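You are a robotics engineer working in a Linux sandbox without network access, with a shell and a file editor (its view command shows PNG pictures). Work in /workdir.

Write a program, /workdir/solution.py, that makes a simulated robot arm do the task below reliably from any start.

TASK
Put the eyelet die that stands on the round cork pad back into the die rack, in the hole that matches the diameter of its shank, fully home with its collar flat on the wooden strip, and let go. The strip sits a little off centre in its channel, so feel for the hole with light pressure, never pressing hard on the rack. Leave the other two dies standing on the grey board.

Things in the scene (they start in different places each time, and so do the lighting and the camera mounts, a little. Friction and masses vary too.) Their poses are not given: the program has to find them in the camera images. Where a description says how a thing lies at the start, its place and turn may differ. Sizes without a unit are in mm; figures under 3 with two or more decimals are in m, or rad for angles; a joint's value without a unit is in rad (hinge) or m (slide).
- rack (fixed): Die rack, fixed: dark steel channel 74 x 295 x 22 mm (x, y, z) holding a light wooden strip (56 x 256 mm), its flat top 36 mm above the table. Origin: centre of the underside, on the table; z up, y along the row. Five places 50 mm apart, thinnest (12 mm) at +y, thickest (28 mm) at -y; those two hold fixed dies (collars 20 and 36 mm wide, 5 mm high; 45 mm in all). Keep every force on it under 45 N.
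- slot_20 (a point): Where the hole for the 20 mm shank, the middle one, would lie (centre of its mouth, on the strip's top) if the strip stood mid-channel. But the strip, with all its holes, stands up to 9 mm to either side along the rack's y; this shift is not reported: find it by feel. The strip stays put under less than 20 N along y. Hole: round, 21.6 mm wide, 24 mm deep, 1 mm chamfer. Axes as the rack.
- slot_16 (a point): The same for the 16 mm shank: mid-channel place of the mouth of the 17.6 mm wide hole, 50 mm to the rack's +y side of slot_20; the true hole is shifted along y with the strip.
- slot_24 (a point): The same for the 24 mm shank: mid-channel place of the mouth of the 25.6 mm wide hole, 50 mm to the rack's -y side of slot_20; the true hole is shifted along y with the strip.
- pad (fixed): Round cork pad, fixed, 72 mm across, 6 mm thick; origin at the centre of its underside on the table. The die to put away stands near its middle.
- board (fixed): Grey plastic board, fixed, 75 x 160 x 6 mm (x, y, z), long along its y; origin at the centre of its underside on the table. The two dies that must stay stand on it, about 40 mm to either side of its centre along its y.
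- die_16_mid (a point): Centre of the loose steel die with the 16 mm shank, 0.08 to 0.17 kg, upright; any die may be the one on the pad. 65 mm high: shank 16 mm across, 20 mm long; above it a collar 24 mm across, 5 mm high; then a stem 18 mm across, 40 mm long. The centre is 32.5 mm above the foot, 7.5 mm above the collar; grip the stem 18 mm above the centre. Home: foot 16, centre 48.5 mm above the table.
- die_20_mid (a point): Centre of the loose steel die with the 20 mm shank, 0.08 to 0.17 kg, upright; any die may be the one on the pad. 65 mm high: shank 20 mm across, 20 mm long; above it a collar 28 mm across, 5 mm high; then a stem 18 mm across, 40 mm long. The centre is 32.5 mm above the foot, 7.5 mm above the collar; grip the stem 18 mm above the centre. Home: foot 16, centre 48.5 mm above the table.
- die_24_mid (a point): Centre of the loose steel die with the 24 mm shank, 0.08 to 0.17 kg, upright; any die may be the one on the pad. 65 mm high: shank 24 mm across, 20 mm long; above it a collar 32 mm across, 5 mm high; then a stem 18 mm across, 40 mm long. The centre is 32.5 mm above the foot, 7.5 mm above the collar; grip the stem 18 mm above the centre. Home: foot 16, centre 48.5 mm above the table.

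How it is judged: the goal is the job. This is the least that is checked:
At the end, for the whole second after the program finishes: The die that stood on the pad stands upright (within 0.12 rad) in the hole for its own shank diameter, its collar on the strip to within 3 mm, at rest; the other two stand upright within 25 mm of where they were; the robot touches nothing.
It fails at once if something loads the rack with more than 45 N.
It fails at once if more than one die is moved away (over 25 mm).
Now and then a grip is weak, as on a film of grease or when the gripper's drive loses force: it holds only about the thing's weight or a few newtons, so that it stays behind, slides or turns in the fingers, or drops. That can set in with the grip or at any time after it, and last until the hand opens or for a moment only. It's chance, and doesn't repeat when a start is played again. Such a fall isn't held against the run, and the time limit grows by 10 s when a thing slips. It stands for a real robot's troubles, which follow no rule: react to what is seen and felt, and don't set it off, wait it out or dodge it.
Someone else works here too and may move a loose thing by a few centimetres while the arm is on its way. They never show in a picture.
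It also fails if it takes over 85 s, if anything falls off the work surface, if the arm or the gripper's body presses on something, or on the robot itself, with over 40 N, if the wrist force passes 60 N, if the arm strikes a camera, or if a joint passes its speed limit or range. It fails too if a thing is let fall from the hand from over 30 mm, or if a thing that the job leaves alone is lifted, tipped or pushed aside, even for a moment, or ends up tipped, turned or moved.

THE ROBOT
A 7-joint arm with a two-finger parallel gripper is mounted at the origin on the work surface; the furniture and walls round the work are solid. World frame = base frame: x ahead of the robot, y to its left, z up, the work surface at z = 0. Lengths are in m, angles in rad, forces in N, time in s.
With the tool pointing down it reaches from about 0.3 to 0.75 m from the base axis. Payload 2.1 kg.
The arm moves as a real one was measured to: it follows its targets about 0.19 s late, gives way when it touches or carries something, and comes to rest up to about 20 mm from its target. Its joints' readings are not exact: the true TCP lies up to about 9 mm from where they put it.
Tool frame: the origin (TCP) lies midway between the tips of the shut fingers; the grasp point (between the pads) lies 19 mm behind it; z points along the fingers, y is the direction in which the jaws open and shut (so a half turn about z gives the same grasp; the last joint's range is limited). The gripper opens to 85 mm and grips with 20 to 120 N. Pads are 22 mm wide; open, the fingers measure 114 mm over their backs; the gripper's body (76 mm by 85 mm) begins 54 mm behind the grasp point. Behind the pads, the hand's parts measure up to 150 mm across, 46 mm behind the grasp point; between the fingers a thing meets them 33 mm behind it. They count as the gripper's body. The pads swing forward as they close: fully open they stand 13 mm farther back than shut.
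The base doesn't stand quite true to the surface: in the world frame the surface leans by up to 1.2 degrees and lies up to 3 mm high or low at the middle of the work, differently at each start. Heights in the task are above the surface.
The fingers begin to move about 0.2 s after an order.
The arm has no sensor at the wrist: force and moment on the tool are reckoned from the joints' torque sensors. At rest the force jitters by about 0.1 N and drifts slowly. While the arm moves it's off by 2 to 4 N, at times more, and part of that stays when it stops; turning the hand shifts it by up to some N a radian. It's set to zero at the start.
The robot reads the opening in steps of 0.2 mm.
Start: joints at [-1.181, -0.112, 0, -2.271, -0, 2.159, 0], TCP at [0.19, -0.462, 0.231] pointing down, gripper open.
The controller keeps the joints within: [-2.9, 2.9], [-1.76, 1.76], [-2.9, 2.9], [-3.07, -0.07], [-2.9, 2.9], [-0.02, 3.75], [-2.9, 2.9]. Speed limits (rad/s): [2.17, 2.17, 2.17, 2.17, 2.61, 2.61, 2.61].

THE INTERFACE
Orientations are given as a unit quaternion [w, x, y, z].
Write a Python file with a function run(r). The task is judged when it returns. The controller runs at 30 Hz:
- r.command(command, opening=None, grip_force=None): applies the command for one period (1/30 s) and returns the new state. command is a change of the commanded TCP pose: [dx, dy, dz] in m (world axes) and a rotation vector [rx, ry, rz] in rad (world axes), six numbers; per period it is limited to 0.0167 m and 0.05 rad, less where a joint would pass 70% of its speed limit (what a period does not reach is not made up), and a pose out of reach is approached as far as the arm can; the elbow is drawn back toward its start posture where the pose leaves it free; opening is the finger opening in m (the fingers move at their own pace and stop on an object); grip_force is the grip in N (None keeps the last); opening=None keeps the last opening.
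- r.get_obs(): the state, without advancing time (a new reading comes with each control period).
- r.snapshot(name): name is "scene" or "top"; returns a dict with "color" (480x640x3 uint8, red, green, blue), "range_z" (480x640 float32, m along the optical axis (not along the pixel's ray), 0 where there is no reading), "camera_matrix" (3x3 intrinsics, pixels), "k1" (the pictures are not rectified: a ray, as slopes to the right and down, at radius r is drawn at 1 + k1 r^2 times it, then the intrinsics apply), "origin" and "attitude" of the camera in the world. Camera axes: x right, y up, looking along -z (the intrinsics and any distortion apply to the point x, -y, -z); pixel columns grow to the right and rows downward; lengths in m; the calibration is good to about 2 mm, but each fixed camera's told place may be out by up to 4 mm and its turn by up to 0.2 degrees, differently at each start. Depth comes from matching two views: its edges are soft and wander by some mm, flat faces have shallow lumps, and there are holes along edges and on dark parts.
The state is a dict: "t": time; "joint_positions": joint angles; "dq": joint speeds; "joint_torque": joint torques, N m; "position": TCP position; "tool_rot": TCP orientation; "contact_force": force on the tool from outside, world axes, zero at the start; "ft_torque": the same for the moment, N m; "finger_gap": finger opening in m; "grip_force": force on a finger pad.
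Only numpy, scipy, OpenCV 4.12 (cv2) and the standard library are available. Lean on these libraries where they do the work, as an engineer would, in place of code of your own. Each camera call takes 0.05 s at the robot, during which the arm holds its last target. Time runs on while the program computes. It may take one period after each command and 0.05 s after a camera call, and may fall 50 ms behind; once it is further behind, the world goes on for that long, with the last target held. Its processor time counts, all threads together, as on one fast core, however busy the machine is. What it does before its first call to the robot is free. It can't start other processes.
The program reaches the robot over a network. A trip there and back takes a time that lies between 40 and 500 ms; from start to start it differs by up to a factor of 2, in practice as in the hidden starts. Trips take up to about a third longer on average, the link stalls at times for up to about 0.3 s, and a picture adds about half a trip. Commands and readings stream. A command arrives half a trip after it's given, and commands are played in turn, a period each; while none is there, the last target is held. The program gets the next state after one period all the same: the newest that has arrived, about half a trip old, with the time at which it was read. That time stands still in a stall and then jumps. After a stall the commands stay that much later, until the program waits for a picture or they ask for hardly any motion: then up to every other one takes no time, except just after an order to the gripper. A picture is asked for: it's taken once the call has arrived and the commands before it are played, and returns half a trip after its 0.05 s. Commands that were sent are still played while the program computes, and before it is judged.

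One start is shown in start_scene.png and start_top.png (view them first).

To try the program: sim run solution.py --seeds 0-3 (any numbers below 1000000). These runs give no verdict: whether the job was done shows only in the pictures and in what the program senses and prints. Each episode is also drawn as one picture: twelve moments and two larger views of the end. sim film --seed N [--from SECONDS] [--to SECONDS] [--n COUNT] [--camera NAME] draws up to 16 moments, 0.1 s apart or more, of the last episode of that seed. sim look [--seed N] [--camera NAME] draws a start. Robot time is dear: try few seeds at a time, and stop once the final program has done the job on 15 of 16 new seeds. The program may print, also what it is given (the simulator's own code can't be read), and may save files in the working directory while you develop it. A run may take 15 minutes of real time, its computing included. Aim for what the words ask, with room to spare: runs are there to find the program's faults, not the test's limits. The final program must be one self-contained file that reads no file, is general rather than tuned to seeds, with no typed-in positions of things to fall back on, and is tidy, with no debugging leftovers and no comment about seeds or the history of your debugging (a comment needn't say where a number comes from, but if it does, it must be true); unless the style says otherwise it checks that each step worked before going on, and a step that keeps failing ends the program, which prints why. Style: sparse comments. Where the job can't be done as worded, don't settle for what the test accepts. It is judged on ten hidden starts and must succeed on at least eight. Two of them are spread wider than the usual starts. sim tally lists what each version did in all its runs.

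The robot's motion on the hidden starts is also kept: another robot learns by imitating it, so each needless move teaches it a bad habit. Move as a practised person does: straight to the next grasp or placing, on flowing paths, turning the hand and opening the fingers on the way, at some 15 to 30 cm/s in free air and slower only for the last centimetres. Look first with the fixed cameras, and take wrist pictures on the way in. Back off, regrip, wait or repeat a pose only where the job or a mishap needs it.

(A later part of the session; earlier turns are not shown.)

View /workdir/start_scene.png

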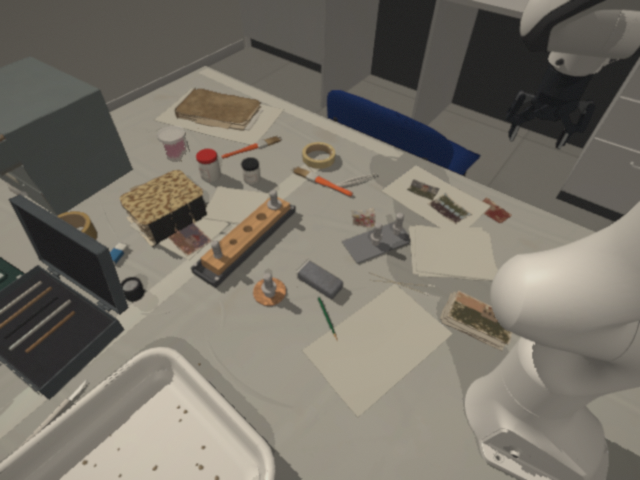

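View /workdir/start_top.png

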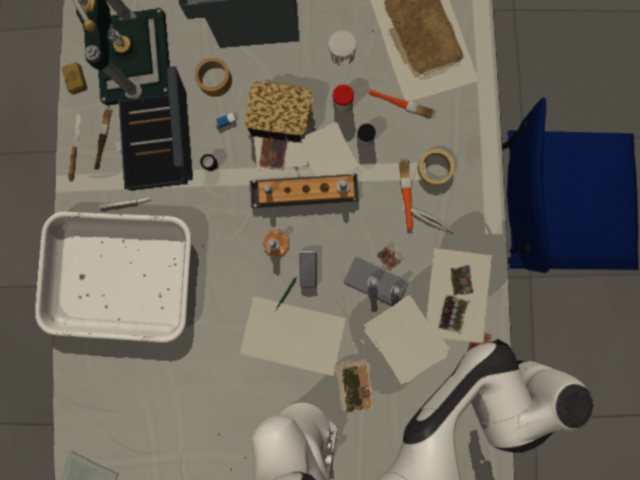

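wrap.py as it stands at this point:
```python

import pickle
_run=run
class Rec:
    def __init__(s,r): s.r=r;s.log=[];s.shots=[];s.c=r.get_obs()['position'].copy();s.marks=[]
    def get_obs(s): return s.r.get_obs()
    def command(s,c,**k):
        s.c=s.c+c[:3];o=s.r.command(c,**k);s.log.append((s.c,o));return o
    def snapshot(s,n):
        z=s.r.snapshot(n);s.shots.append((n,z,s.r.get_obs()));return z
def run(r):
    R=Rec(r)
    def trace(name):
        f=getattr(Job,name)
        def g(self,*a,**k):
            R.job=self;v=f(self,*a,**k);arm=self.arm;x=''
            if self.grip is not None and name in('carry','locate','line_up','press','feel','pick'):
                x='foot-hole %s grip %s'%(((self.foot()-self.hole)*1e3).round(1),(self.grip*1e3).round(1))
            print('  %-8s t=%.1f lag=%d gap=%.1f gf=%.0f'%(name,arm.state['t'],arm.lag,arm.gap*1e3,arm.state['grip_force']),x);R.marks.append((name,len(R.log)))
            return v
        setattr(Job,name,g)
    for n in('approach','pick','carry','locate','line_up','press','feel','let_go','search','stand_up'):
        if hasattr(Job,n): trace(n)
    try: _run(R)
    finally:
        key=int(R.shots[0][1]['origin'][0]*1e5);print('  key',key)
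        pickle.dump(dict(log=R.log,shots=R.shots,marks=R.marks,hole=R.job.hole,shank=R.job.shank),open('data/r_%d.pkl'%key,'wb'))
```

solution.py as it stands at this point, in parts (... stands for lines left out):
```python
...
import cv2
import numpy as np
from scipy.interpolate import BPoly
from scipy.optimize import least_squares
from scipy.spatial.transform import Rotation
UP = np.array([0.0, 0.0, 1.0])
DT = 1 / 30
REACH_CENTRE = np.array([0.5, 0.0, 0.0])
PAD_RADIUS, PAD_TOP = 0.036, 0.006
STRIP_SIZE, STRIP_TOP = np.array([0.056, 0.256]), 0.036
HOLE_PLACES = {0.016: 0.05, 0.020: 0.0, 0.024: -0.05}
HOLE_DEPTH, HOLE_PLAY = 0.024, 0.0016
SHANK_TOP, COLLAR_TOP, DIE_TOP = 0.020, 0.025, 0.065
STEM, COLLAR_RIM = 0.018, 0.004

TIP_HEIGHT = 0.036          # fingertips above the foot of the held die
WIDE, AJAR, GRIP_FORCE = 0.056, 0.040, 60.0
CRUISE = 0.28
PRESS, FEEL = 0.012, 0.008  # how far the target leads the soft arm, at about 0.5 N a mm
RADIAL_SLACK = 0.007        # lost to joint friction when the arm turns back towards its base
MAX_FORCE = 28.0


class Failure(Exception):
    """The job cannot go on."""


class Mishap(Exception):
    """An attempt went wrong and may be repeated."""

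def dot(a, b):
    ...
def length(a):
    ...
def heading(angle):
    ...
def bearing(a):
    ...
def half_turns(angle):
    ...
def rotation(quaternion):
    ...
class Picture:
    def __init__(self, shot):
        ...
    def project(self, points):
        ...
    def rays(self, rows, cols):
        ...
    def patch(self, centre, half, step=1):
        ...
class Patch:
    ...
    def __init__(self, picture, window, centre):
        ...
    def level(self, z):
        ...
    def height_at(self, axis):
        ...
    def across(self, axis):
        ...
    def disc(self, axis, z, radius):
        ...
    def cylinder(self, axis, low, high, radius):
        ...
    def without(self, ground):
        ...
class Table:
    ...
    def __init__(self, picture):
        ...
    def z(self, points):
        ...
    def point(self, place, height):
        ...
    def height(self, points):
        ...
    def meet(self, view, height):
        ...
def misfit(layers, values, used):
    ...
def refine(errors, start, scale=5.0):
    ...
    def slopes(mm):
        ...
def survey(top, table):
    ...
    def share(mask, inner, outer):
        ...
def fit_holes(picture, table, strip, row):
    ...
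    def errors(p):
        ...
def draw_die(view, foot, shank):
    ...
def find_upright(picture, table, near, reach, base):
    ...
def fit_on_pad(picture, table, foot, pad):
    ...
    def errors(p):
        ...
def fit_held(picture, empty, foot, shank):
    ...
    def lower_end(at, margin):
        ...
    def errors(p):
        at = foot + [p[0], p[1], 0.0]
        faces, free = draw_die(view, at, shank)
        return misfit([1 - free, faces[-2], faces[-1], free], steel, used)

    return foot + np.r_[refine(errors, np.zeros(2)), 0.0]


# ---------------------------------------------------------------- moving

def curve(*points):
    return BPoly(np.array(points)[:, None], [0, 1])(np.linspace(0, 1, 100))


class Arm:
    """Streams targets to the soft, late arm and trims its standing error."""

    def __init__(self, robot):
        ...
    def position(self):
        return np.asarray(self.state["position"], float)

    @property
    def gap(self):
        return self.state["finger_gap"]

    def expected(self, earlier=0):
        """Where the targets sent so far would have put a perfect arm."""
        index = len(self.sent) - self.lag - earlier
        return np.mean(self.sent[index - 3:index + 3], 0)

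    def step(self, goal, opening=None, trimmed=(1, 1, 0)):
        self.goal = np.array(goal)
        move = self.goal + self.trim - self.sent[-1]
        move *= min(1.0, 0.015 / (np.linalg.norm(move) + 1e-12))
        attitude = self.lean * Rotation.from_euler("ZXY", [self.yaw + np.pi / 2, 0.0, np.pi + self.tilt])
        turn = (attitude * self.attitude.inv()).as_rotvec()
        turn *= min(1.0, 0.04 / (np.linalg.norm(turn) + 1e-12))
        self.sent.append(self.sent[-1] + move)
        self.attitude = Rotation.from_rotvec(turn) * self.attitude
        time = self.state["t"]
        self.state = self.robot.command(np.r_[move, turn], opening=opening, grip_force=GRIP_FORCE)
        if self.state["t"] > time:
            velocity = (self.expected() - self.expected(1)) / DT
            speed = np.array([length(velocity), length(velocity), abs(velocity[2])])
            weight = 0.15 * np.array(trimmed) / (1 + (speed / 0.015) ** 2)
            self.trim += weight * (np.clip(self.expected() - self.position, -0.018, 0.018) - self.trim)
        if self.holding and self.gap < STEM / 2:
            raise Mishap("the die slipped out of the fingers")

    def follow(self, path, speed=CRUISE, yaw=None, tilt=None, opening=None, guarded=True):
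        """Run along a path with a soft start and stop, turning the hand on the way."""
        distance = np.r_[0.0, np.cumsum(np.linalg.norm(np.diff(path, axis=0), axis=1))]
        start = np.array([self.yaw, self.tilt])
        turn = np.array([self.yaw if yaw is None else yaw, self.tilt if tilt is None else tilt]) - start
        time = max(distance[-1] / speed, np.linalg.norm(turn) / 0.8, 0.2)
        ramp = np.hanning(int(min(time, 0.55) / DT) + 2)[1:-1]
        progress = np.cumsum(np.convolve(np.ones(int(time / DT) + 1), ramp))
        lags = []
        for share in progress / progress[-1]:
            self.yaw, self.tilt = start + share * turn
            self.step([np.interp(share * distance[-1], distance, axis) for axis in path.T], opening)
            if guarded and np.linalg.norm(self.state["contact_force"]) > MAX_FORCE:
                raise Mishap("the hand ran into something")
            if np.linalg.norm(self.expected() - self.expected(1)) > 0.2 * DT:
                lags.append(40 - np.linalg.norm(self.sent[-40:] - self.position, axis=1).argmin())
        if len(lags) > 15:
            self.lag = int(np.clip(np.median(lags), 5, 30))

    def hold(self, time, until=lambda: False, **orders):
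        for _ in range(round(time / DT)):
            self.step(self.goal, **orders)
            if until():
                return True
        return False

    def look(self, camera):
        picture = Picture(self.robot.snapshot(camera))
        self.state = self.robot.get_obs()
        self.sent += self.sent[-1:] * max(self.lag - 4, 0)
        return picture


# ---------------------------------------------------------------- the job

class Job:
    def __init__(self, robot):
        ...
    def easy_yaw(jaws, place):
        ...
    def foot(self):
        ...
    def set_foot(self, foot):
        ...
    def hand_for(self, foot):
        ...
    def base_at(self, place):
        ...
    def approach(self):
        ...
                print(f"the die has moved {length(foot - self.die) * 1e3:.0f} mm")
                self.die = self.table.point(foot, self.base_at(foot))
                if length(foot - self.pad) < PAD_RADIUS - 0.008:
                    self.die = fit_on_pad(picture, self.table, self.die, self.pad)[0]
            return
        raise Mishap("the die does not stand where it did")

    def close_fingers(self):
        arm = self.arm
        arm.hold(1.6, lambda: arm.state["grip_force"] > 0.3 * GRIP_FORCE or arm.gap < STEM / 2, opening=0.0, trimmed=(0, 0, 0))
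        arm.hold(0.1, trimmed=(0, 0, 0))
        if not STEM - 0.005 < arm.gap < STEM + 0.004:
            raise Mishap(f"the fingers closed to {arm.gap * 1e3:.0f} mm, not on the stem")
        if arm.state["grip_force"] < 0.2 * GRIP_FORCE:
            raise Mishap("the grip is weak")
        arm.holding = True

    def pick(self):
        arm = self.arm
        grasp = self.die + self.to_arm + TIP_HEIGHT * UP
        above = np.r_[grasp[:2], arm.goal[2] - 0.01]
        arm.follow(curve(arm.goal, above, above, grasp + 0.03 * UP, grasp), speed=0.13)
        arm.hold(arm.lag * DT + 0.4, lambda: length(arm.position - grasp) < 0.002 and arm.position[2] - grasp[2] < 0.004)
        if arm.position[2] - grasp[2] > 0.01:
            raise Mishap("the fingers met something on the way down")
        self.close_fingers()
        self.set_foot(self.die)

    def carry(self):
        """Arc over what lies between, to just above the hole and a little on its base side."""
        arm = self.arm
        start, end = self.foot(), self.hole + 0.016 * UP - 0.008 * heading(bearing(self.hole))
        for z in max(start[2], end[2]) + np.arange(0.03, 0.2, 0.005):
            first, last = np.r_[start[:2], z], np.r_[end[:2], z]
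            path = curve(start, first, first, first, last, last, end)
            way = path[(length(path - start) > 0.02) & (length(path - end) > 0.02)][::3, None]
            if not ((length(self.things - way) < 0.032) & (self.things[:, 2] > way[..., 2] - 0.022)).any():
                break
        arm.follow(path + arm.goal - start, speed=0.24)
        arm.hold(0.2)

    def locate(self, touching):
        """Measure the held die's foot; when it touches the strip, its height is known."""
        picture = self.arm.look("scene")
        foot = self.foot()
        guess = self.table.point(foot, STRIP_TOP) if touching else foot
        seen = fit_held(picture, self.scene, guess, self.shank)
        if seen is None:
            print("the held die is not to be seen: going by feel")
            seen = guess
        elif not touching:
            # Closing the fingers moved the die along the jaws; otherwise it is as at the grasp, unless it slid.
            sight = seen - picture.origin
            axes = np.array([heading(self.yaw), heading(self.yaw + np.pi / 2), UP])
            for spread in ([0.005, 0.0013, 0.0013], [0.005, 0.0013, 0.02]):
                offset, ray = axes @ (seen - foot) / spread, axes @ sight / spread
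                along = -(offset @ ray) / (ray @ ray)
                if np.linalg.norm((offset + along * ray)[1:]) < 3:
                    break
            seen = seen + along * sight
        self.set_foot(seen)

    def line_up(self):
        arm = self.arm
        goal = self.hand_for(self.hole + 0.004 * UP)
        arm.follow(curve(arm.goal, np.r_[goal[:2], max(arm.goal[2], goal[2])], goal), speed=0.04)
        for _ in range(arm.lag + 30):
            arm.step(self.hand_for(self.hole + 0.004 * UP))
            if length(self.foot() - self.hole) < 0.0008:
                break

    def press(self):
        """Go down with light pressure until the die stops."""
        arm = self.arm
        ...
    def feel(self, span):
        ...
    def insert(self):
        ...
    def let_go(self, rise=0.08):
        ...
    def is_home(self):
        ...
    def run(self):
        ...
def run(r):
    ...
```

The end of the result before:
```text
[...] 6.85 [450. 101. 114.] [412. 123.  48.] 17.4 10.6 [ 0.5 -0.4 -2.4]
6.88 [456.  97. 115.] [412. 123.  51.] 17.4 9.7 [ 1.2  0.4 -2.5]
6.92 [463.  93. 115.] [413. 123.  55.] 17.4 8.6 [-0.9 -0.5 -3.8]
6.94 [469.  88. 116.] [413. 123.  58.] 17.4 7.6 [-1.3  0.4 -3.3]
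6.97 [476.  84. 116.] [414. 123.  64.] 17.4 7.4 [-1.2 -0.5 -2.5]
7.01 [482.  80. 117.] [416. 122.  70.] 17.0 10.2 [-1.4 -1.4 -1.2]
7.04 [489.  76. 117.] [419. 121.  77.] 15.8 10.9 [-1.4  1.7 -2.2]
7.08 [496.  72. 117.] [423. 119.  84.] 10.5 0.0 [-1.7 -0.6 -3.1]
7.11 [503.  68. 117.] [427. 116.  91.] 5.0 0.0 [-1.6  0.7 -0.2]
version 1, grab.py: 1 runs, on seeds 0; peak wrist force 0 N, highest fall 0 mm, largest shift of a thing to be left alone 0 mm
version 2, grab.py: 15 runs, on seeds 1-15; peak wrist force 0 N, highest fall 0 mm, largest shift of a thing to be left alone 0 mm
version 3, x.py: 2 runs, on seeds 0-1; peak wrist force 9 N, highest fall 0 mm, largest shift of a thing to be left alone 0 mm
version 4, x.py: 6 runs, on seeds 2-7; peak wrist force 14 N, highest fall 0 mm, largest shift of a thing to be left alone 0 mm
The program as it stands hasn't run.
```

```bash
cd /workdir; cat > ed.py <<'E'
s=open('solution.py').read()
def rep(a,b):
    global s
    assert s.count(a)==1,(s.count(a),a); s=s.replace(a,b)
def between(a,b,new):
    global s
    i=s.index(a);j=s.index(b,i) if b else len(s); s=s[:i]+new+s[j:]
rep("PRESS, FEEL = 0.012, 0.008 ","PRESS, FEEL = 0.014, 0.007 ")
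rep("RADIAL_SLACK = 0.007 ","RADIAL_SLACK = 0.006 ")
rep("MAX_FORCE = 28.0\n","MAX_FORCE = 28.0\nPICK_UP_TILT = np.radians(36)\nFROZEN = (0, 0, 0)\n")
rep('''

# ---------------------------------------------------------------- moving
''','''

def find_fallen(picture, empty, table, pad, near):
    """Middle, long direction and size of what has newly come to lie closest to near."""
    view = picture.patch(table.point(near, 0.0), [0.3, 0.3, 0.0])
    height = table.height(view.points).astype(np.float32)
    ground = table.height(Patch(empty, view.window, near).points).astype(np.float32)
    ground[length(table.meet(view, 0.03) - pad) < PAD_RADIUS + 0.008] = PAD_TOP
    gain = cv2.medianBlur(np.nan_to_num(height - ground), 3)
    arm = cv2.dilate((height > 0.12).astype(np.uint8), np.ones((7, 7))) > 0
    count, labels = cv2.connectedComponents(((gain > 0.008) & ~arm).astype(np.uint8))
    found = []
    for label in range(1, count):
        blob = (labels == label) & np.isfinite(height)
        if 4e-4 < blob.sum() * view.pixel ** 2 < 3e-3 and gain[blob].max() > 0.013:
            found.append(view.points[blob])
    return min(found, key=lambda points: length(points.mean(0) - near), default=None)


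def lying_axis(angle, shank):
    """From foot to top of a die that rests on its collar and the end of its stem."""
    droop = np.arctan2(shank / 2 + COLLAR_RIM - STEM / 2, DIE_TOP - COLLAR_TOP)
    return np.cos(droop) * heading(angle) - np.sin(droop) * UP


def fit_lying(points, shank):
    """Foot and axis of a lying die from points on it, for each way round, the likelier first."""
    middle = points.mean(0)
    angle = bearing(np.linalg.svd((points - middle)[:, :2], full_matrices=False)[2][0])
    parts = ((0.0, SHANK_TOP, shank / 2), (SHANK_TOP, COLLAR_TOP, shank / 2 + COLLAR_RIM), (COLLAR_TOP, DIE_TOP, STEM / 2))

    def pose(p):
        axis = lying_axis(p[3] * 30, shank)
        return middle + p[:3] - axis * DIE_TOP / 2, axis

    def errors(p):
        foot, axis = pose(p)
        along = (points - foot) @ axis
        out = np.linalg.norm(points - foot - along[:, None] * axis, axis=1)
        gaps = [np.array([np.maximum(low - along, along - high), out - radius]) for low, high, radius in parts]
        return 1e3 * np.min([np.hypot(*gap.clip(0)) + gap.max(0).clip(None, 0) for gap in gaps], 0)

    fits = [refine(errors, [0.0, 0.0, -0.005, (angle + turn) / 30], scale=1.5) for turn in (0.0, np.pi)]
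    print([np.abs(errors(p)).mean() for p in fits])
    return [pose(p) for p in sorted(fits, key=lambda p: np.abs(errors(p)).mean())]


# ---------------------------------------------------------------- moving
''')
between("    def follow(","    def hold(",'''    def follow(self, path, speed=CRUISE, yaw=None, tilt=None, until=lambda: False, guarded=True, **orders):
        """Run along a path with a soft start and stop, turning the hand on the way."""
        distance = np.r_[0.0, np.cumsum(np.linalg.norm(np.diff(path, axis=0), axis=1))]
        start = np.array([self.yaw, self.tilt])
        turn = np.array([self.yaw if yaw is None else yaw, self.tilt if tilt is None else tilt]) - start
        time = max(distance[-1] / speed, np.linalg.norm(turn) / 0.8, 0.2)
        ramp = np.hanning(int(min(time, 0.8) / DT) + 2)[1:-1]
        progress = np.cumsum(np.convolve(np.ones(int(time / DT) + 1), ramp))
        lags = []
        for share in progress / progress[-1]:
            self.yaw, self.tilt = start + share * turn
            self.step([np.interp(share * distance[-1], distance, axis) for axis in path.T], **orders)
            if guarded and np.linalg.norm(self.state["contact_force"]) > MAX_FORCE:
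                raise Mishap("the hand ran into something")
            if until():
                return True
            if np.linalg.norm(self.expected() - self.expected(1)) > 0.2 * DT:
                lags.append(40 - np.linalg.norm(self.sent[-40:] - self.position, axis=1).argmin())
        if len(lags) > 15:
            self.lag = int(np.clip(np.median(lags), 5, 30))
        return False

    def press(self, lead, speed, until=lambda: False):
        """Go down with a bounded lead, and so a bounded force, until something stops the hand."""
        heights = []
        for _ in range(round(6 / DT)):
            heights.append(min(self.goal[2], max(self.goal[2] - speed * DT, self.position[2] - lead)))
            self.step(np.r_[self.goal[:2], heights[-1]], trimmed=FROZEN)
            if until() or (len(heights) > self.lag and heights[-self.lag - 1] - heights[-1] < 0.0006):
                return

''')
rep('''    def hold(self, time,''','''    def hold(self, time,''')
rep('''        self.sent += self.sent[-1:] * max(self.lag - 4, 0)
        return picture
''','''        self.sent += self.sent[-1:] * max(self.lag - 4, 0)
        return picture

    def retrim(self):
        """Take the error the arm has come to rest with as its trim."""
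        self.goal, self.trim = self.position, self.sent[-1] - self.position
''')
rep('''    def expected(self''','''    @property
    def firm(self):
        return self.state["grip_force"] > 0.7 * GRIP_FORCE

    def expected(self''')
between("    def close_fingers","    def locate",'''    def close_fingers(self):
        arm = self.arm
        arm.hold(1.6, lambda: arm.firm or arm.gap < STEM / 2, opening=0.0, trimmed=FROZEN)
        arm.hold(0.1, trimmed=FROZEN)
        arm.holding = STEM - 0.005 < arm.gap < STEM + 0.003
        return arm.holding

    def open_fingers(self):
        """Take the pressure off and open."""
        arm = self.arm
        arm.holding = False
        opening = max(AJAR, min(arm.gap + 0.01, WIDE))
        for goal in np.linspace(arm.goal, np.r_[arm.goal[:2], max(arm.goal[2], arm.position[2] - 0.002)], 6):
            arm.step(goal, opening=opening, trimmed=FROZEN)
        if not arm.hold(2.0, lambda: arm.gap > opening - 0.008, trimmed=FROZEN):
            raise Failure("the fingers do not open")

    def let_go(self, rise=0.08):
        arm = self.arm
        self.open_fingers()
        arm.follow(curve(arm.goal, arm.goal + arm.attitude.apply([0.0, 0.0, -rise])), speed=0.18, guarded=False)

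    def pick(self):
        arm = self.arm
        grasp = self.die + self.to_arm + TIP_HEIGHT * UP
        above = np.r_[grasp[:2], arm.goal[2] - 0.01]
        arm.follow(curve(arm.goal, above, above, grasp + 0.03 * UP, grasp), speed=0.16)
        arm.hold(arm.lag * DT + 0.2, lambda: length(arm.position - grasp) < 0.003 and arm.position[2] - grasp[2] < 0.004)
        if arm.position[2] - grasp[2] > 0.012:
            raise Mishap("the fingers met something on the way down")
        if not self.close_fingers():
            raise Mishap(f"the fingers closed to {arm.gap * 1e3:.0f} mm, not on the stem")
        self.set_foot(self.die)

    def arc(self, start, end):
        """A path for the die's foot that rises and comes down upright and clears what lies between."""
        for z in max(start[2], end[2]) + np.arange(0.02, 0.2, 0.005):
            first, last = np.r_[start[:2], z], np.r_[end[:2], z]
            path = curve(start, first, first, first, last, last, end)
            way = path[(length(path - start) > 0.02) & (length(path - end) > 0.02)][::3, None]
            if not ((length(self.things - way) < 0.032) & (self.things[:, 2] > way[..., 2] - 0.022)).any():
                break
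        return path

    def carry(self):
        """Bring the die to just above its hole, a little short, so that the arm need not turn back."""
        arm = self.arm
        grasp = arm.goal
        for _ in range(3):
            path = self.arc(self.die, self.hole + 0.02 * UP - 0.006 * heading(bearing(self.hole))) + grasp - self.die
            if not arm.follow(path, speed=0.24, until=lambda: not arm.firm and arm.goal[2] < grasp[2] + 0.02):
                arm.hold(0.3, trimmed=FROZEN)
                return
            print("the grip is weak: gripping again")
            arm.follow(curve(arm.goal, grasp), speed=0.08)
            self.open_fingers()
            if not self.close_fingers():
                raise Mishap("the die is no longer between the fingers")
            self.set_foot(self.die)
        raise Failure("the grip stays weak")

''')
between("    def locate",None,'''    def depth(self):
        return self.hole[2] - self.foot()[2]

    def locate(self, touching):
        """Measure the held die's foot; when it touches the strip, its height is known."""
        depth = self.depth()
        picture = self.arm.look("scene")
        if touching and self.depth() > depth + 0.002:
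            return
        foot = self.foot()
        guess = self.table.point(foot, STRIP_TOP) if touching else foot
        seen = fit_held(picture, self.scene, guess, self.shank)
        if seen is None:
            print("the held die is not to be seen: going by feel")
            seen = guess
        elif not touching:
            # Closing the fingers moved the die along the jaws; otherwise it is as at the grasp, unless it slid.
            sight = seen - picture.origin
            axes = np.array([heading(self.yaw), heading(self.yaw + np.pi / 2), UP])
            for spread in ([0.005, 0.0013, 0.001], [0.005, 0.0013, 0.02]):
                offset, ray = axes @ (seen - foot) / spread, axes @ sight / spread
                along = -(offset @ ray) / (ray @ ray)
                if np.linalg.norm((offset + along * ray)[1:]) < 3.5:
                    break
            seen = seen + along * sight
        self.set_foot(seen)

    def line_up(self):
        """Sink towards the hole, slowing down for as long as the foot is off its axis."""
        arm = self.arm
        arm.retrim()
        goal = self.hand_for(self.hole + 0.009 * UP)
        arm.follow(curve(arm.goal, np.r_[goal[:2], max(arm.goal[2], goal[2])], goal), speed=0.05)
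        height = 0.009
        for _ in range(round(2.0 / DT)):
            aligned = length(self.foot() - self.hole) < 0.0008
            height = max(height - 0.012 * DT, 0.0 if aligned else 0.004)
            arm.step(self.hand_for(self.hole + height * UP), trimmed=(1, 1, self.depth() < -0.003))
            if height <= 0.0:
                break

    def feel(self, span, duration):
        """Sweep the foot lightly from side to side, creeping across the hole, until it drops in.

        Returns whether the die moved at all; one that cannot be moved is in the hole already.
        """
        arm = self.arm
        outward, sideways = heading(bearing(self.hole)), heading(bearing(self.hole) + np.pi / 2)
        level, track = arm.position[2], [self.foot() - self.hole]
        centre = arm.position - dot(track[0], sideways) * sideways
        way = -1 if dot(track[0], outward) > 0 else 1
        creep, sweep = min(way, 0) * RADIAL_SLACK, 0.004
        for time in np.arange(0.0, duration, DT):
            if way * dot(track[-1], outward) > span - 0.001:
                way = -way
                creep += way * RADIAL_SLACK
            creep = np.clip(creep + way * 0.0035 * DT, -0.025, 0.02)
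            if np.ptp(dot(np.array(track[-40:]), sideways)) < 2 * span:
                sweep = min(sweep + 0.004 * DT, 0.018)
            goal = centre + creep * outward + sweep * np.sin(time * 2 * np.pi / 1.4) * sideways
            move = np.r_[goal[:2], level - FEEL] - arm.goal
            arm.step(arm.goal + move * min(1.0, 0.08 * DT / (np.linalg.norm(move) + 1e-12)), trimmed=FROZEN)
            track.append(self.foot() - self.hole)
            if arm.position[2] < level - 0.0025:
                break
        arm.follow(curve(arm.goal, np.r_[arm.position[:2], arm.goal[2]]), speed=0.08, trimmed=FROZEN)
        return np.ptp(track, axis=0).max() > 0.0024

    def sink(self):
        """Lower the die lightly and, once it has entered, on to its collar. Returns whether it is home."""
        arm, entry = self.arm, max(self.depth(), 0.0) + 0.003
        if self.depth() < 0.003:
            arm.press(FEEL, 0.015, lambda: self.depth() > entry)
        if self.depth() >= 0.003:
            arm.press(PRESS, 0.04)
        return self.depth() > SHANK_TOP - 0.004

    def insert(self):
        self.locate(touching=False)
        self.line_up()
        if self.sink():
            return
        print("feeling for the hole")
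        for span, duration in ((0.002, 4.0), (0.002, 5.0), (0.006, 11.0)):
            if not self.feel(span, duration) or self.sink():
                return
            self.locate(touching=True)
        raise Mishap("the die does not go into its hole")

    def is_home(self, picture):
        points = picture.patch(self.hole + 0.04 * UP, [0.02, 0.02, 0.04]).points
        heights = points[length(points - self.hole) < 0.013][:, 2] - self.hole[2]
        heights = heights[(heights > 0.01) & (heights < DIE_TOP + 0.005)]
        return len(heights) > 20 and abs(np.percentile(heights, 90) - (DIE_TOP - SHANK_TOP)) < 0.007

    def set_down(self, yaw, tilt):
        """Stand the held die on the pad, with the hand turned as given."""
        arm = self.arm
        end = self.pad + 0.02 * UP - arm.attitude_for(yaw, tilt).apply(self.grip)
        first, last = np.r_[arm.goal[:2], 0.2], np.r_[end[:2], 0.2]
        arm.follow(curve(arm.goal, arm.goal + 0.04 * UP), speed=0.15, guarded=False)
        arm.follow(curve(arm.goal, first, last, end), yaw=yaw, tilt=tilt)
        arm.hold(0.4, trimmed=(1, 1, 1))
        arm.press(0.01, 0.03)
        self.die = self.table.point(self.foot(), PAD_TOP)
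        self.let_go(0.06)

    def stand_up(self, poses):
        """Take a lying die by its stem with the hand leaning over its top, and swing it upright."""
        arm = self.arm
        for foot, axis in poses:
            yaw = self.easy_yaw(bearing(axis) + np.pi / 2, foot)
            side = np.sign(dot(axis, heading(yaw + np.pi / 2)))
            grasp = foot + (TIP_HEIGHT + 0.006) * axis + self.to_arm
            above = np.r_[grasp[:2], max(arm.goal[2], 0.14)]
            arm.follow(curve(arm.goal, np.r_[arm.goal[:2], above[2]], above, above, grasp + 0.025 * UP),
                       yaw=yaw, tilt=side * PICK_UP_TILT, opening=AJAR + 0.006)
            arm.hold(arm.lag * DT + 0.5, trimmed=(1, 1, 1))
            arm.press(0.01, 0.03)
            arm.follow(curve(arm.goal, np.r_[arm.goal[:2], arm.position[2] + 0.006]), trimmed=FROZEN)
            if self.close_fingers():
                self.set_foot(foot)
                swing = np.arccos(axis[2])
                return self.set_down(bearing(self.pad) + (1 - side) * np.pi / 2, side * (PICK_UP_TILT - swing))
            missed = arm.gap < STEM / 2
            self.let_go(0.06)
            if missed:
                break
        raise Mishap("the lying die was not caught by its stem")

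    def recover(self):
        """Get the die to stand in a known place again. Returns True if that place is its hole."""
        arm = self.arm
        if arm.holding and arm.gap > STEM / 2:
            self.set_down(arm.yaw, arm.tilt)
            return False
        near = arm.position
        self.let_go(np.clip(0.15 - self.table.height(near), 0.0, 0.08))
        picture = arm.look("scene")
        if self.is_home(picture):
            return True
        if find_upright(picture, self.table, self.die, 0.05, self.table.height(self.die)) is not None:
            return False

        aside = 0.45 * heading(min(bearing(near), 0.1) - 0.7) + 0.25 * UP
        arm.follow(curve(arm.goal, np.r_[arm.goal[:2], 0.25], aside), yaw=self.easy_yaw(arm.yaw, aside), tilt=0.0)
        top, scene = arm.look("top"), arm.look("scene")
        if self.is_home(scene):
            return True
        points = find_fallen(scene, self.scene, self.table, self.pad, near)
        if points is None:
            points = find_fallen(top, self.top, self.top_table, self.pad, near)
        if points is None:
            raise Failure("the die is nowhere to be seen")
        place = points.mean(0)
        foot = find_upright(scene, self.table, place, 0.03, self.base_at(place))
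        if foot is None:
            print("the die has fallen over: standing it up")
            self.stand_up(fit_lying(points, self.shank))
        else:
            self.die = self.table.point(foot, self.base_at(foot))
        return False

    def run(self):
        for attempt in range(4):
            try:
                if attempt and self.recover():
                    return
                self.approach()
                self.pick()
                self.carry()
                self.insert()
                self.let_go()
                if self.is_home(self.arm.look("scene")):
                    return
                raise Mishap("the die is not seen to be home")
            except Mishap as reason:
                print(reason)
        raise Failure("four attempts have gone wrong")


def run(r):
    try:
        Job(r).run()
        print("the die is home")
    except Failure as reason:
        print("stopped:", reason)
''')
rep('''        attitude = self.lean * Rotation.from_euler("ZXY", [self.yaw + np.pi / 2, 0.0, np.pi + self.tilt])
        turn = (attitude * self.attitude.inv())''','''        turn = (self.attitude_for(self.yaw, self.tilt) * self.attitude.inv())''')
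rep('''    def step(self''','''    def attitude_for(self, yaw, tilt):
        """The hand pointing at the table, its jaws along yaw, tilted about them."""
        return self.lean * Rotation.from_euler("ZY", [yaw + np.pi / 2, np.pi + tilt])

    def step(self''')
open('solution.py','w').write(s)
E
python3 ed.py; sed -i "s/'line_up','press','feel','pick'/'line_up','sink','feel','pick'/; s/'press','feel','let_go','search'/'sink','feel','let_go','recover','set_down'/" wrap.py; cat solution.py wrap.py > x.py; sim run x.py --seeds 2-9 | grep -v drawn
```

```text
seed 2: ran (31.82 s, 0.18 s of it while the program computed)
  peaks (forces smoothed over 0.04 s; joint_speed as a share of its limit): {'wrist_N': 5.43, 'joint_speed': 0.37}
  printed:
    shank seen as 24.7 mm: going for the 24 mm hole
      approach t=4.1 lag=13 gap=55.9 gf=0 
      pick     t=6.2 lag=13 gap=16.5 gf=59 foot-hole [-278.4  158.1  -28.1] grip [-1.8  1.  34.8]
      carry    t=8.9 lag=14 gap=16.5 gf=59 foot-hole [-6.3  1.9 14.8] grip [-1.8  1.  34.8]
      locate   t=9.3 lag=14 gap=16.5 gf=59 foot-hole [-4.2  1.5  7.7] grip [-1.8  1.6 42.6]
      line_up  t=11.2 lag=14 gap=16.5 gf=59 foot-hole [ 0.6 -0.3  4.3] grip [-1.8  1.6 42.6]
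      sink     t=12.5 lag=14 gap=16.5 gf=59 foot-hole [-3.2 -0.5 -5.4] grip [-1.8  1.6 42.6]
    feeling for the hole
      feel     t=16.9 lag=14 gap=16.5 gf=59 foot-hole [ 1.7 -8.8 -5.5] grip [-1.8  1.6 42.6]
      sink     t=17.6 lag=14 gap=16.5 gf=59 foot-hole [ 1.9 -6.9 -5.5] grip [-1.8  1.6 42.6]
      locate   t=17.9 lag=14 gap=16.5 gf=59 foot-hole [ 0.1 -3.7 -0.1] grip [-5.5  1.4 37.2]
      feel     t=23.3 lag=14 gap=16.5 gf=59 foot-hole [-2.8  3.   0.2] grip [-5.5  1.4 37.2]
      sink     t=23.8 lag=14 gap=16.5 gf=59 foot-hole [-3.1 -2.   0.1] grip [-5.5  1.4 37.2]
      locate   t=24.2 lag=14 gap=16.5 gf=59 foot-hole [-2.7 -2.2 -0. ] grip [-5.2  1.2 37.3]
      feel     t=27.2 lag=14 gap=16.5 gf=59 foot-hole [ 3.4 -2.2 -6.4] grip [-5.2  1.2 37.3]
      sink     t=28.7 lag=14 gap=16.5 gf=59 foot-hole [  2.3  -1.2 -20. ] grip [-5.2  1.2 37.3]
      let_go   t=30.1 lag=14 gap=39.9 gf=0 
    the die is home
      key 40748
seed 3: ran (16.68 s, 0.18 s of it while the program computed)
  peaks (forces smoothed over 0.04 s; joint_speed as a share of its limit): {'wrist_N': 7.95, 'joint_speed': 0.34}
  printed:
    shank seen as 15.9 mm: going for the 16 mm hole
      approach t=4.3 lag=13 gap=55.9 gf=0 
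      pick     t=6.5 lag=13 gap=16.5 gf=59 foot-hole [-179.   162.6  -33.7] grip [-2.1 -1.5 35.7]
      carry    t=9.2 lag=14 gap=16.5 gf=59 foot-hole [-17.1  -5.   16.4] grip [-2.1 -1.5 35.7]
      locate   t=9.5 lag=14 gap=16.5 gf=59 foot-hole [-17.6  -6.1  17.7] grip [-4.3  2.6 36.8]
      line_up  t=11.8 lag=14 gap=16.5 gf=59 foot-hole [-0.5 -0.2  4.6] grip [-4.3  2.6 36.8]
      sink     t=13.6 lag=14 gap=16.5 gf=59 foot-hole [ -0.1   0.  -20.8] grip [-4.3  2.6 36.8]
      let_go   t=15.0 lag=14 gap=39.9 gf=0 
    the die is home
      key 40039
seed 4: ran (19.42 s, 0.25 s of it while the program computed)
  peaks (forces smoothed over 0.04 s; joint_speed as a share of its limit): {'wrist_N': 5.33, 'joint_speed': 0.28}
  printed:
    shank seen as 24.4 mm: going for the 24 mm hole
      approach t=4.7 lag=16 gap=55.9 gf=0 
      pick     t=7.0 lag=16 gap=16.5 gf=59 foot-hole [-153.    72.7  -28. ] grip [-0.7 -0.2 31.7]
      carry    t=9.1 lag=16 gap=16.5 gf=58 foot-hole [-12.3   0.3  19.4] grip [-0.7 -0.2 31.7]
      locate   t=9.6 lag=16 gap=16.5 gf=58 foot-hole [-15.  -1.  16.] grip [-2.   4.8 32.5]
      line_up  t=11.9 lag=16 gap=16.5 gf=58 foot-hole [ 0.2 -0.7  4.3] grip [-2.   4.8 32.5]
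      sink     t=13.2 lag=16 gap=16.5 gf=59 foot-hole [-0.7 -0.7 -0.6] grip [-2.   4.8 32.5]
    feeling for the hole
      feel     t=14.5 lag=16 gap=16.5 gf=58 foot-hole [-0.2 -1.  -6.3] grip [-2.   4.8 32.5]
      sink     t=16.0 lag=16 gap=16.5 gf=59 foot-hole [  0.   -0.3 -19.1] grip [-2.   4.8 32.5]
      let_go   t=17.5 lag=16 gap=39.9 gf=0 
    the die is home
      key 44564
seed 5: ran (16.93 s, 0.21 s of it while the program computed)
  peaks (forces smoothed over 0.04 s; joint_speed as a share of its limit): {'wrist_N': 5.43, 'joint_speed': 0.34}
  printed:
    shank seen as 19.9 mm: going for the 20 mm hole
      approach t=4.5 lag=15 gap=55.9 gf=0 
      pick     t=6.8 lag=15 gap=16.5 gf=58 foot-hole [-116.9   34.1  -29.2] grip [-2.1 -1.7 30.6]
      carry    t=8.5 lag=15 gap=16.5 gf=58 foot-hole [-14.1  -0.5  20. ] grip [-2.1 -1.7 30.6]
      locate   t=9.0 lag=15 gap=16.5 gf=58 foot-hole [-12.1   1.1  17.7] grip [-4.   0.5 31.7]
      line_up  t=11.1 lag=15 gap=16.5 gf=58 foot-hole [0.5 0.  4.6] grip [-4.   0.5 31.7]
      sink     t=13.5 lag=15 gap=16.5 gf=59 foot-hole [ -1.7  -0.1 -19.9] grip [-4.   0.5 31.7]
      let_go   t=15.0 lag=15 gap=39.9 gf=0 
    the die is home
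      key 40394
seed 6: ran (21.29 s, 0.23 s of it while the program computed)
  peaks (forces smoothed over 0.04 s; joint_speed as a share of its limit): {'wrist_N': 7.42, 'joint_speed': 0.34}
  printed:
    shank seen as 15.3 mm: going for the 16 mm hole
      approach t=5.0 lag=17 gap=55.9 gf=0 
      pick     t=7.3 lag=17 gap=16.5 gf=59 foot-hole [-192.7  229.5  -26.9] grip [-1.9 -1.7 32.2]
      carry    t=10.2 lag=16 gap=16.5 gf=59 foot-hole [-18.7  -4.5  20.3] grip [-1.9 -1.7 32.2]
      locate   t=10.7 lag=16 gap=16.5 gf=59 foot-hole [-18.9  -3.4  18.7] grip [-3.8  1.1 33.3]
      line_up  t=13.2 lag=16 gap=16.5 gf=59 foot-hole [-0.1  0.4  4.4] grip [-3.8  1.1 33.3]
      sink     t=14.3 lag=16 gap=16.5 gf=59 foot-hole [ 1.1  0.4 -0.5] grip [-3.8  1.1 33.3]
    feeling for the hole
      feel     t=16.3 lag=16 gap=16.5 gf=59 foot-hole [-0.  -1.2 -6.3] grip [-3.8  1.1 33.3]
      sink     t=17.9 lag=16 gap=16.5 gf=59 foot-hole [  0.8  -1.6 -20.3] grip [-3.8  1.1 33.3]
      let_go   t=19.4 lag=16 gap=39.9 gf=0 
    the die is home
      key 43193
seed 7: ran (21.07 s, 0.27 s of it while the program computed)
  peaks (forces smoothed over 0.04 s; joint_speed as a share of its limit): {'wrist_N': 5.47, 'joint_speed': 0.4}
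  printed:
    shank seen as 15.3 mm: going for the 16 mm hole
      approach t=4.4 lag=14 gap=55.9 gf=0 
      pick     t=6.6 lag=14 gap=16.5 gf=59 foot-hole [-275.9   30.2  -31.7] grip [-1.2  0.9 33.6]
      carry    t=9.1 lag=14 gap=16.3 gf=60 foot-hole [-7.9  1.1 15.4] grip [-1.2  0.9 33.6]
      locate   t=9.4 lag=14 gap=16.3 gf=60 foot-hole [-8.2 -1.3  6.6] grip [-1.   5.  43.2]
      line_up  t=11.8 lag=14 gap=16.3 gf=60 foot-hole [ 0.9 -0.7  4. ] grip [-1.   5.  43.2]
      sink     t=13.7 lag=14 gap=16.3 gf=61 foot-hole [-2.2 -1.2 -3.5] grip [-1.   5.  43.2]
    feeling for the hole
      feel     t=16.3 lag=14 gap=16.3 gf=60 foot-hole [ 1.9 -0.5 -8.6] grip [-1.   5.  43.2]
      sink     t=17.8 lag=14 gap=16.3 gf=61 foot-hole [  1.7  -0.9 -23.1] grip [-1.   5.  43.2]
      let_go   t=19.3 lag=14 gap=39.9 gf=0 
    the die is home
      key 41692
seed 8: ran (29.21 s, 0.17 s of it while the program computed)
  peaks (forces smoothed over 0.04 s; joint_speed as a share of its limit): {'wrist_N': 5.83, 'joint_speed': 0.32}
  printed:
    shank seen as 16.0 mm: going for the 16 mm hole
      approach t=5.1 lag=22 gap=55.9 gf=0 
      pick     t=8.0 lag=22 gap=16.5 gf=58 foot-hole [-171.8  129.7  -29.6] grip [-1.  -1.1 28.7]
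      carry    t=10.4 lag=16 gap=16.5 gf=58 foot-hole [-26.2  -0.7  20.8] grip [-1.  -1.1 28.7]
      locate   t=10.9 lag=16 gap=16.5 gf=58 foot-hole [-23.7  -0.3  21.3] grip [-1.8 -0.4 29.1]
      line_up  t=13.8 lag=16 gap=16.5 gf=58 foot-hole [-0.4  0.4  4.5] grip [-1.8 -0.4 29.1]
      sink     t=14.8 lag=16 gap=16.5 gf=59 foot-hole [-2.  -0.1 -0. ] grip [-1.8 -0.4 29.1]
    feeling for the hole
      feel     t=19.2 lag=16 gap=16.5 gf=59 foot-hole [ 4.  -5.8 -0.1] grip [-1.8 -0.4 29.1]
      sink     t=19.8 lag=16 gap=16.5 gf=59 foot-hole [ 3.8 -1.6 -0. ] grip [-1.8 -0.4 29.1]
      locate   t=20.3 lag=16 gap=16.5 gf=59 foot-hole [ 4.6 -0.4 -0. ] grip [-1.  -0.9 29.2]
      feel     t=24.2 lag=16 gap=16.5 gf=59 foot-hole [ 0.8 -0.6 -5.2] grip [-1.  -0.9 29.2]
      sink     t=25.7 lag=16 gap=16.5 gf=59 foot-hole [  0.9  -0.9 -20. ] grip [-1.  -0.9 29.2]
      let_go   t=27.2 lag=16 gap=39.9 gf=0 
    the die is home
      key 41194
seed 9: ran (18.65 s, 0.33 s of it while the program computed)
  peaks (forces smoothed over 0.04 s; joint_speed as a share of its limit): {'wrist_N': 6.82, 'joint_speed': 0.31}
  printed:
    shank seen as 19.8 mm: going for the 20 mm hole
      approach t=4.6 lag=14 gap=55.9 gf=0 
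      pick     t=6.8 lag=14 gap=16.5 gf=59 foot-hole [-134.5  106.5  -28.8] grip [-4.7  1.2 33.9]
      carry    t=8.9 lag=14 gap=16.5 gf=59 foot-hole [-10.5  -2.8  17.4] grip [-4.7  1.2 33.9]
      locate   t=9.3 lag=14 gap=16.5 gf=59 foot-hole [-10.6  -2.2  16.1] grip [-6.3  2.1 34.7]
      line_up  t=11.3 lag=14 gap=16.5 gf=59 foot-hole [0.1 0.1 4.4] grip [-6.3  2.1 34.7]
      sink     t=12.3 lag=14 gap=16.5 gf=59 foot-hole [-1.4 -0.3 -0.2] grip [-6.3  2.1 34.7]
    feeling for the hole
      feel     t=14.0 lag=14 gap=16.5 gf=59 foot-hole [ 0.8 -1.5 -6.2] grip [-6.3  2.1 34.7]
      sink     t=15.3 lag=14 gap=16.5 gf=59 foot-hole [  0.8  -0.7 -19.8] grip [-6.3  2.1 34.7]
      let_go   t=16.8 lag=14 gap=39.9 gf=0 
    the die is home
      key 41840
8 run
```

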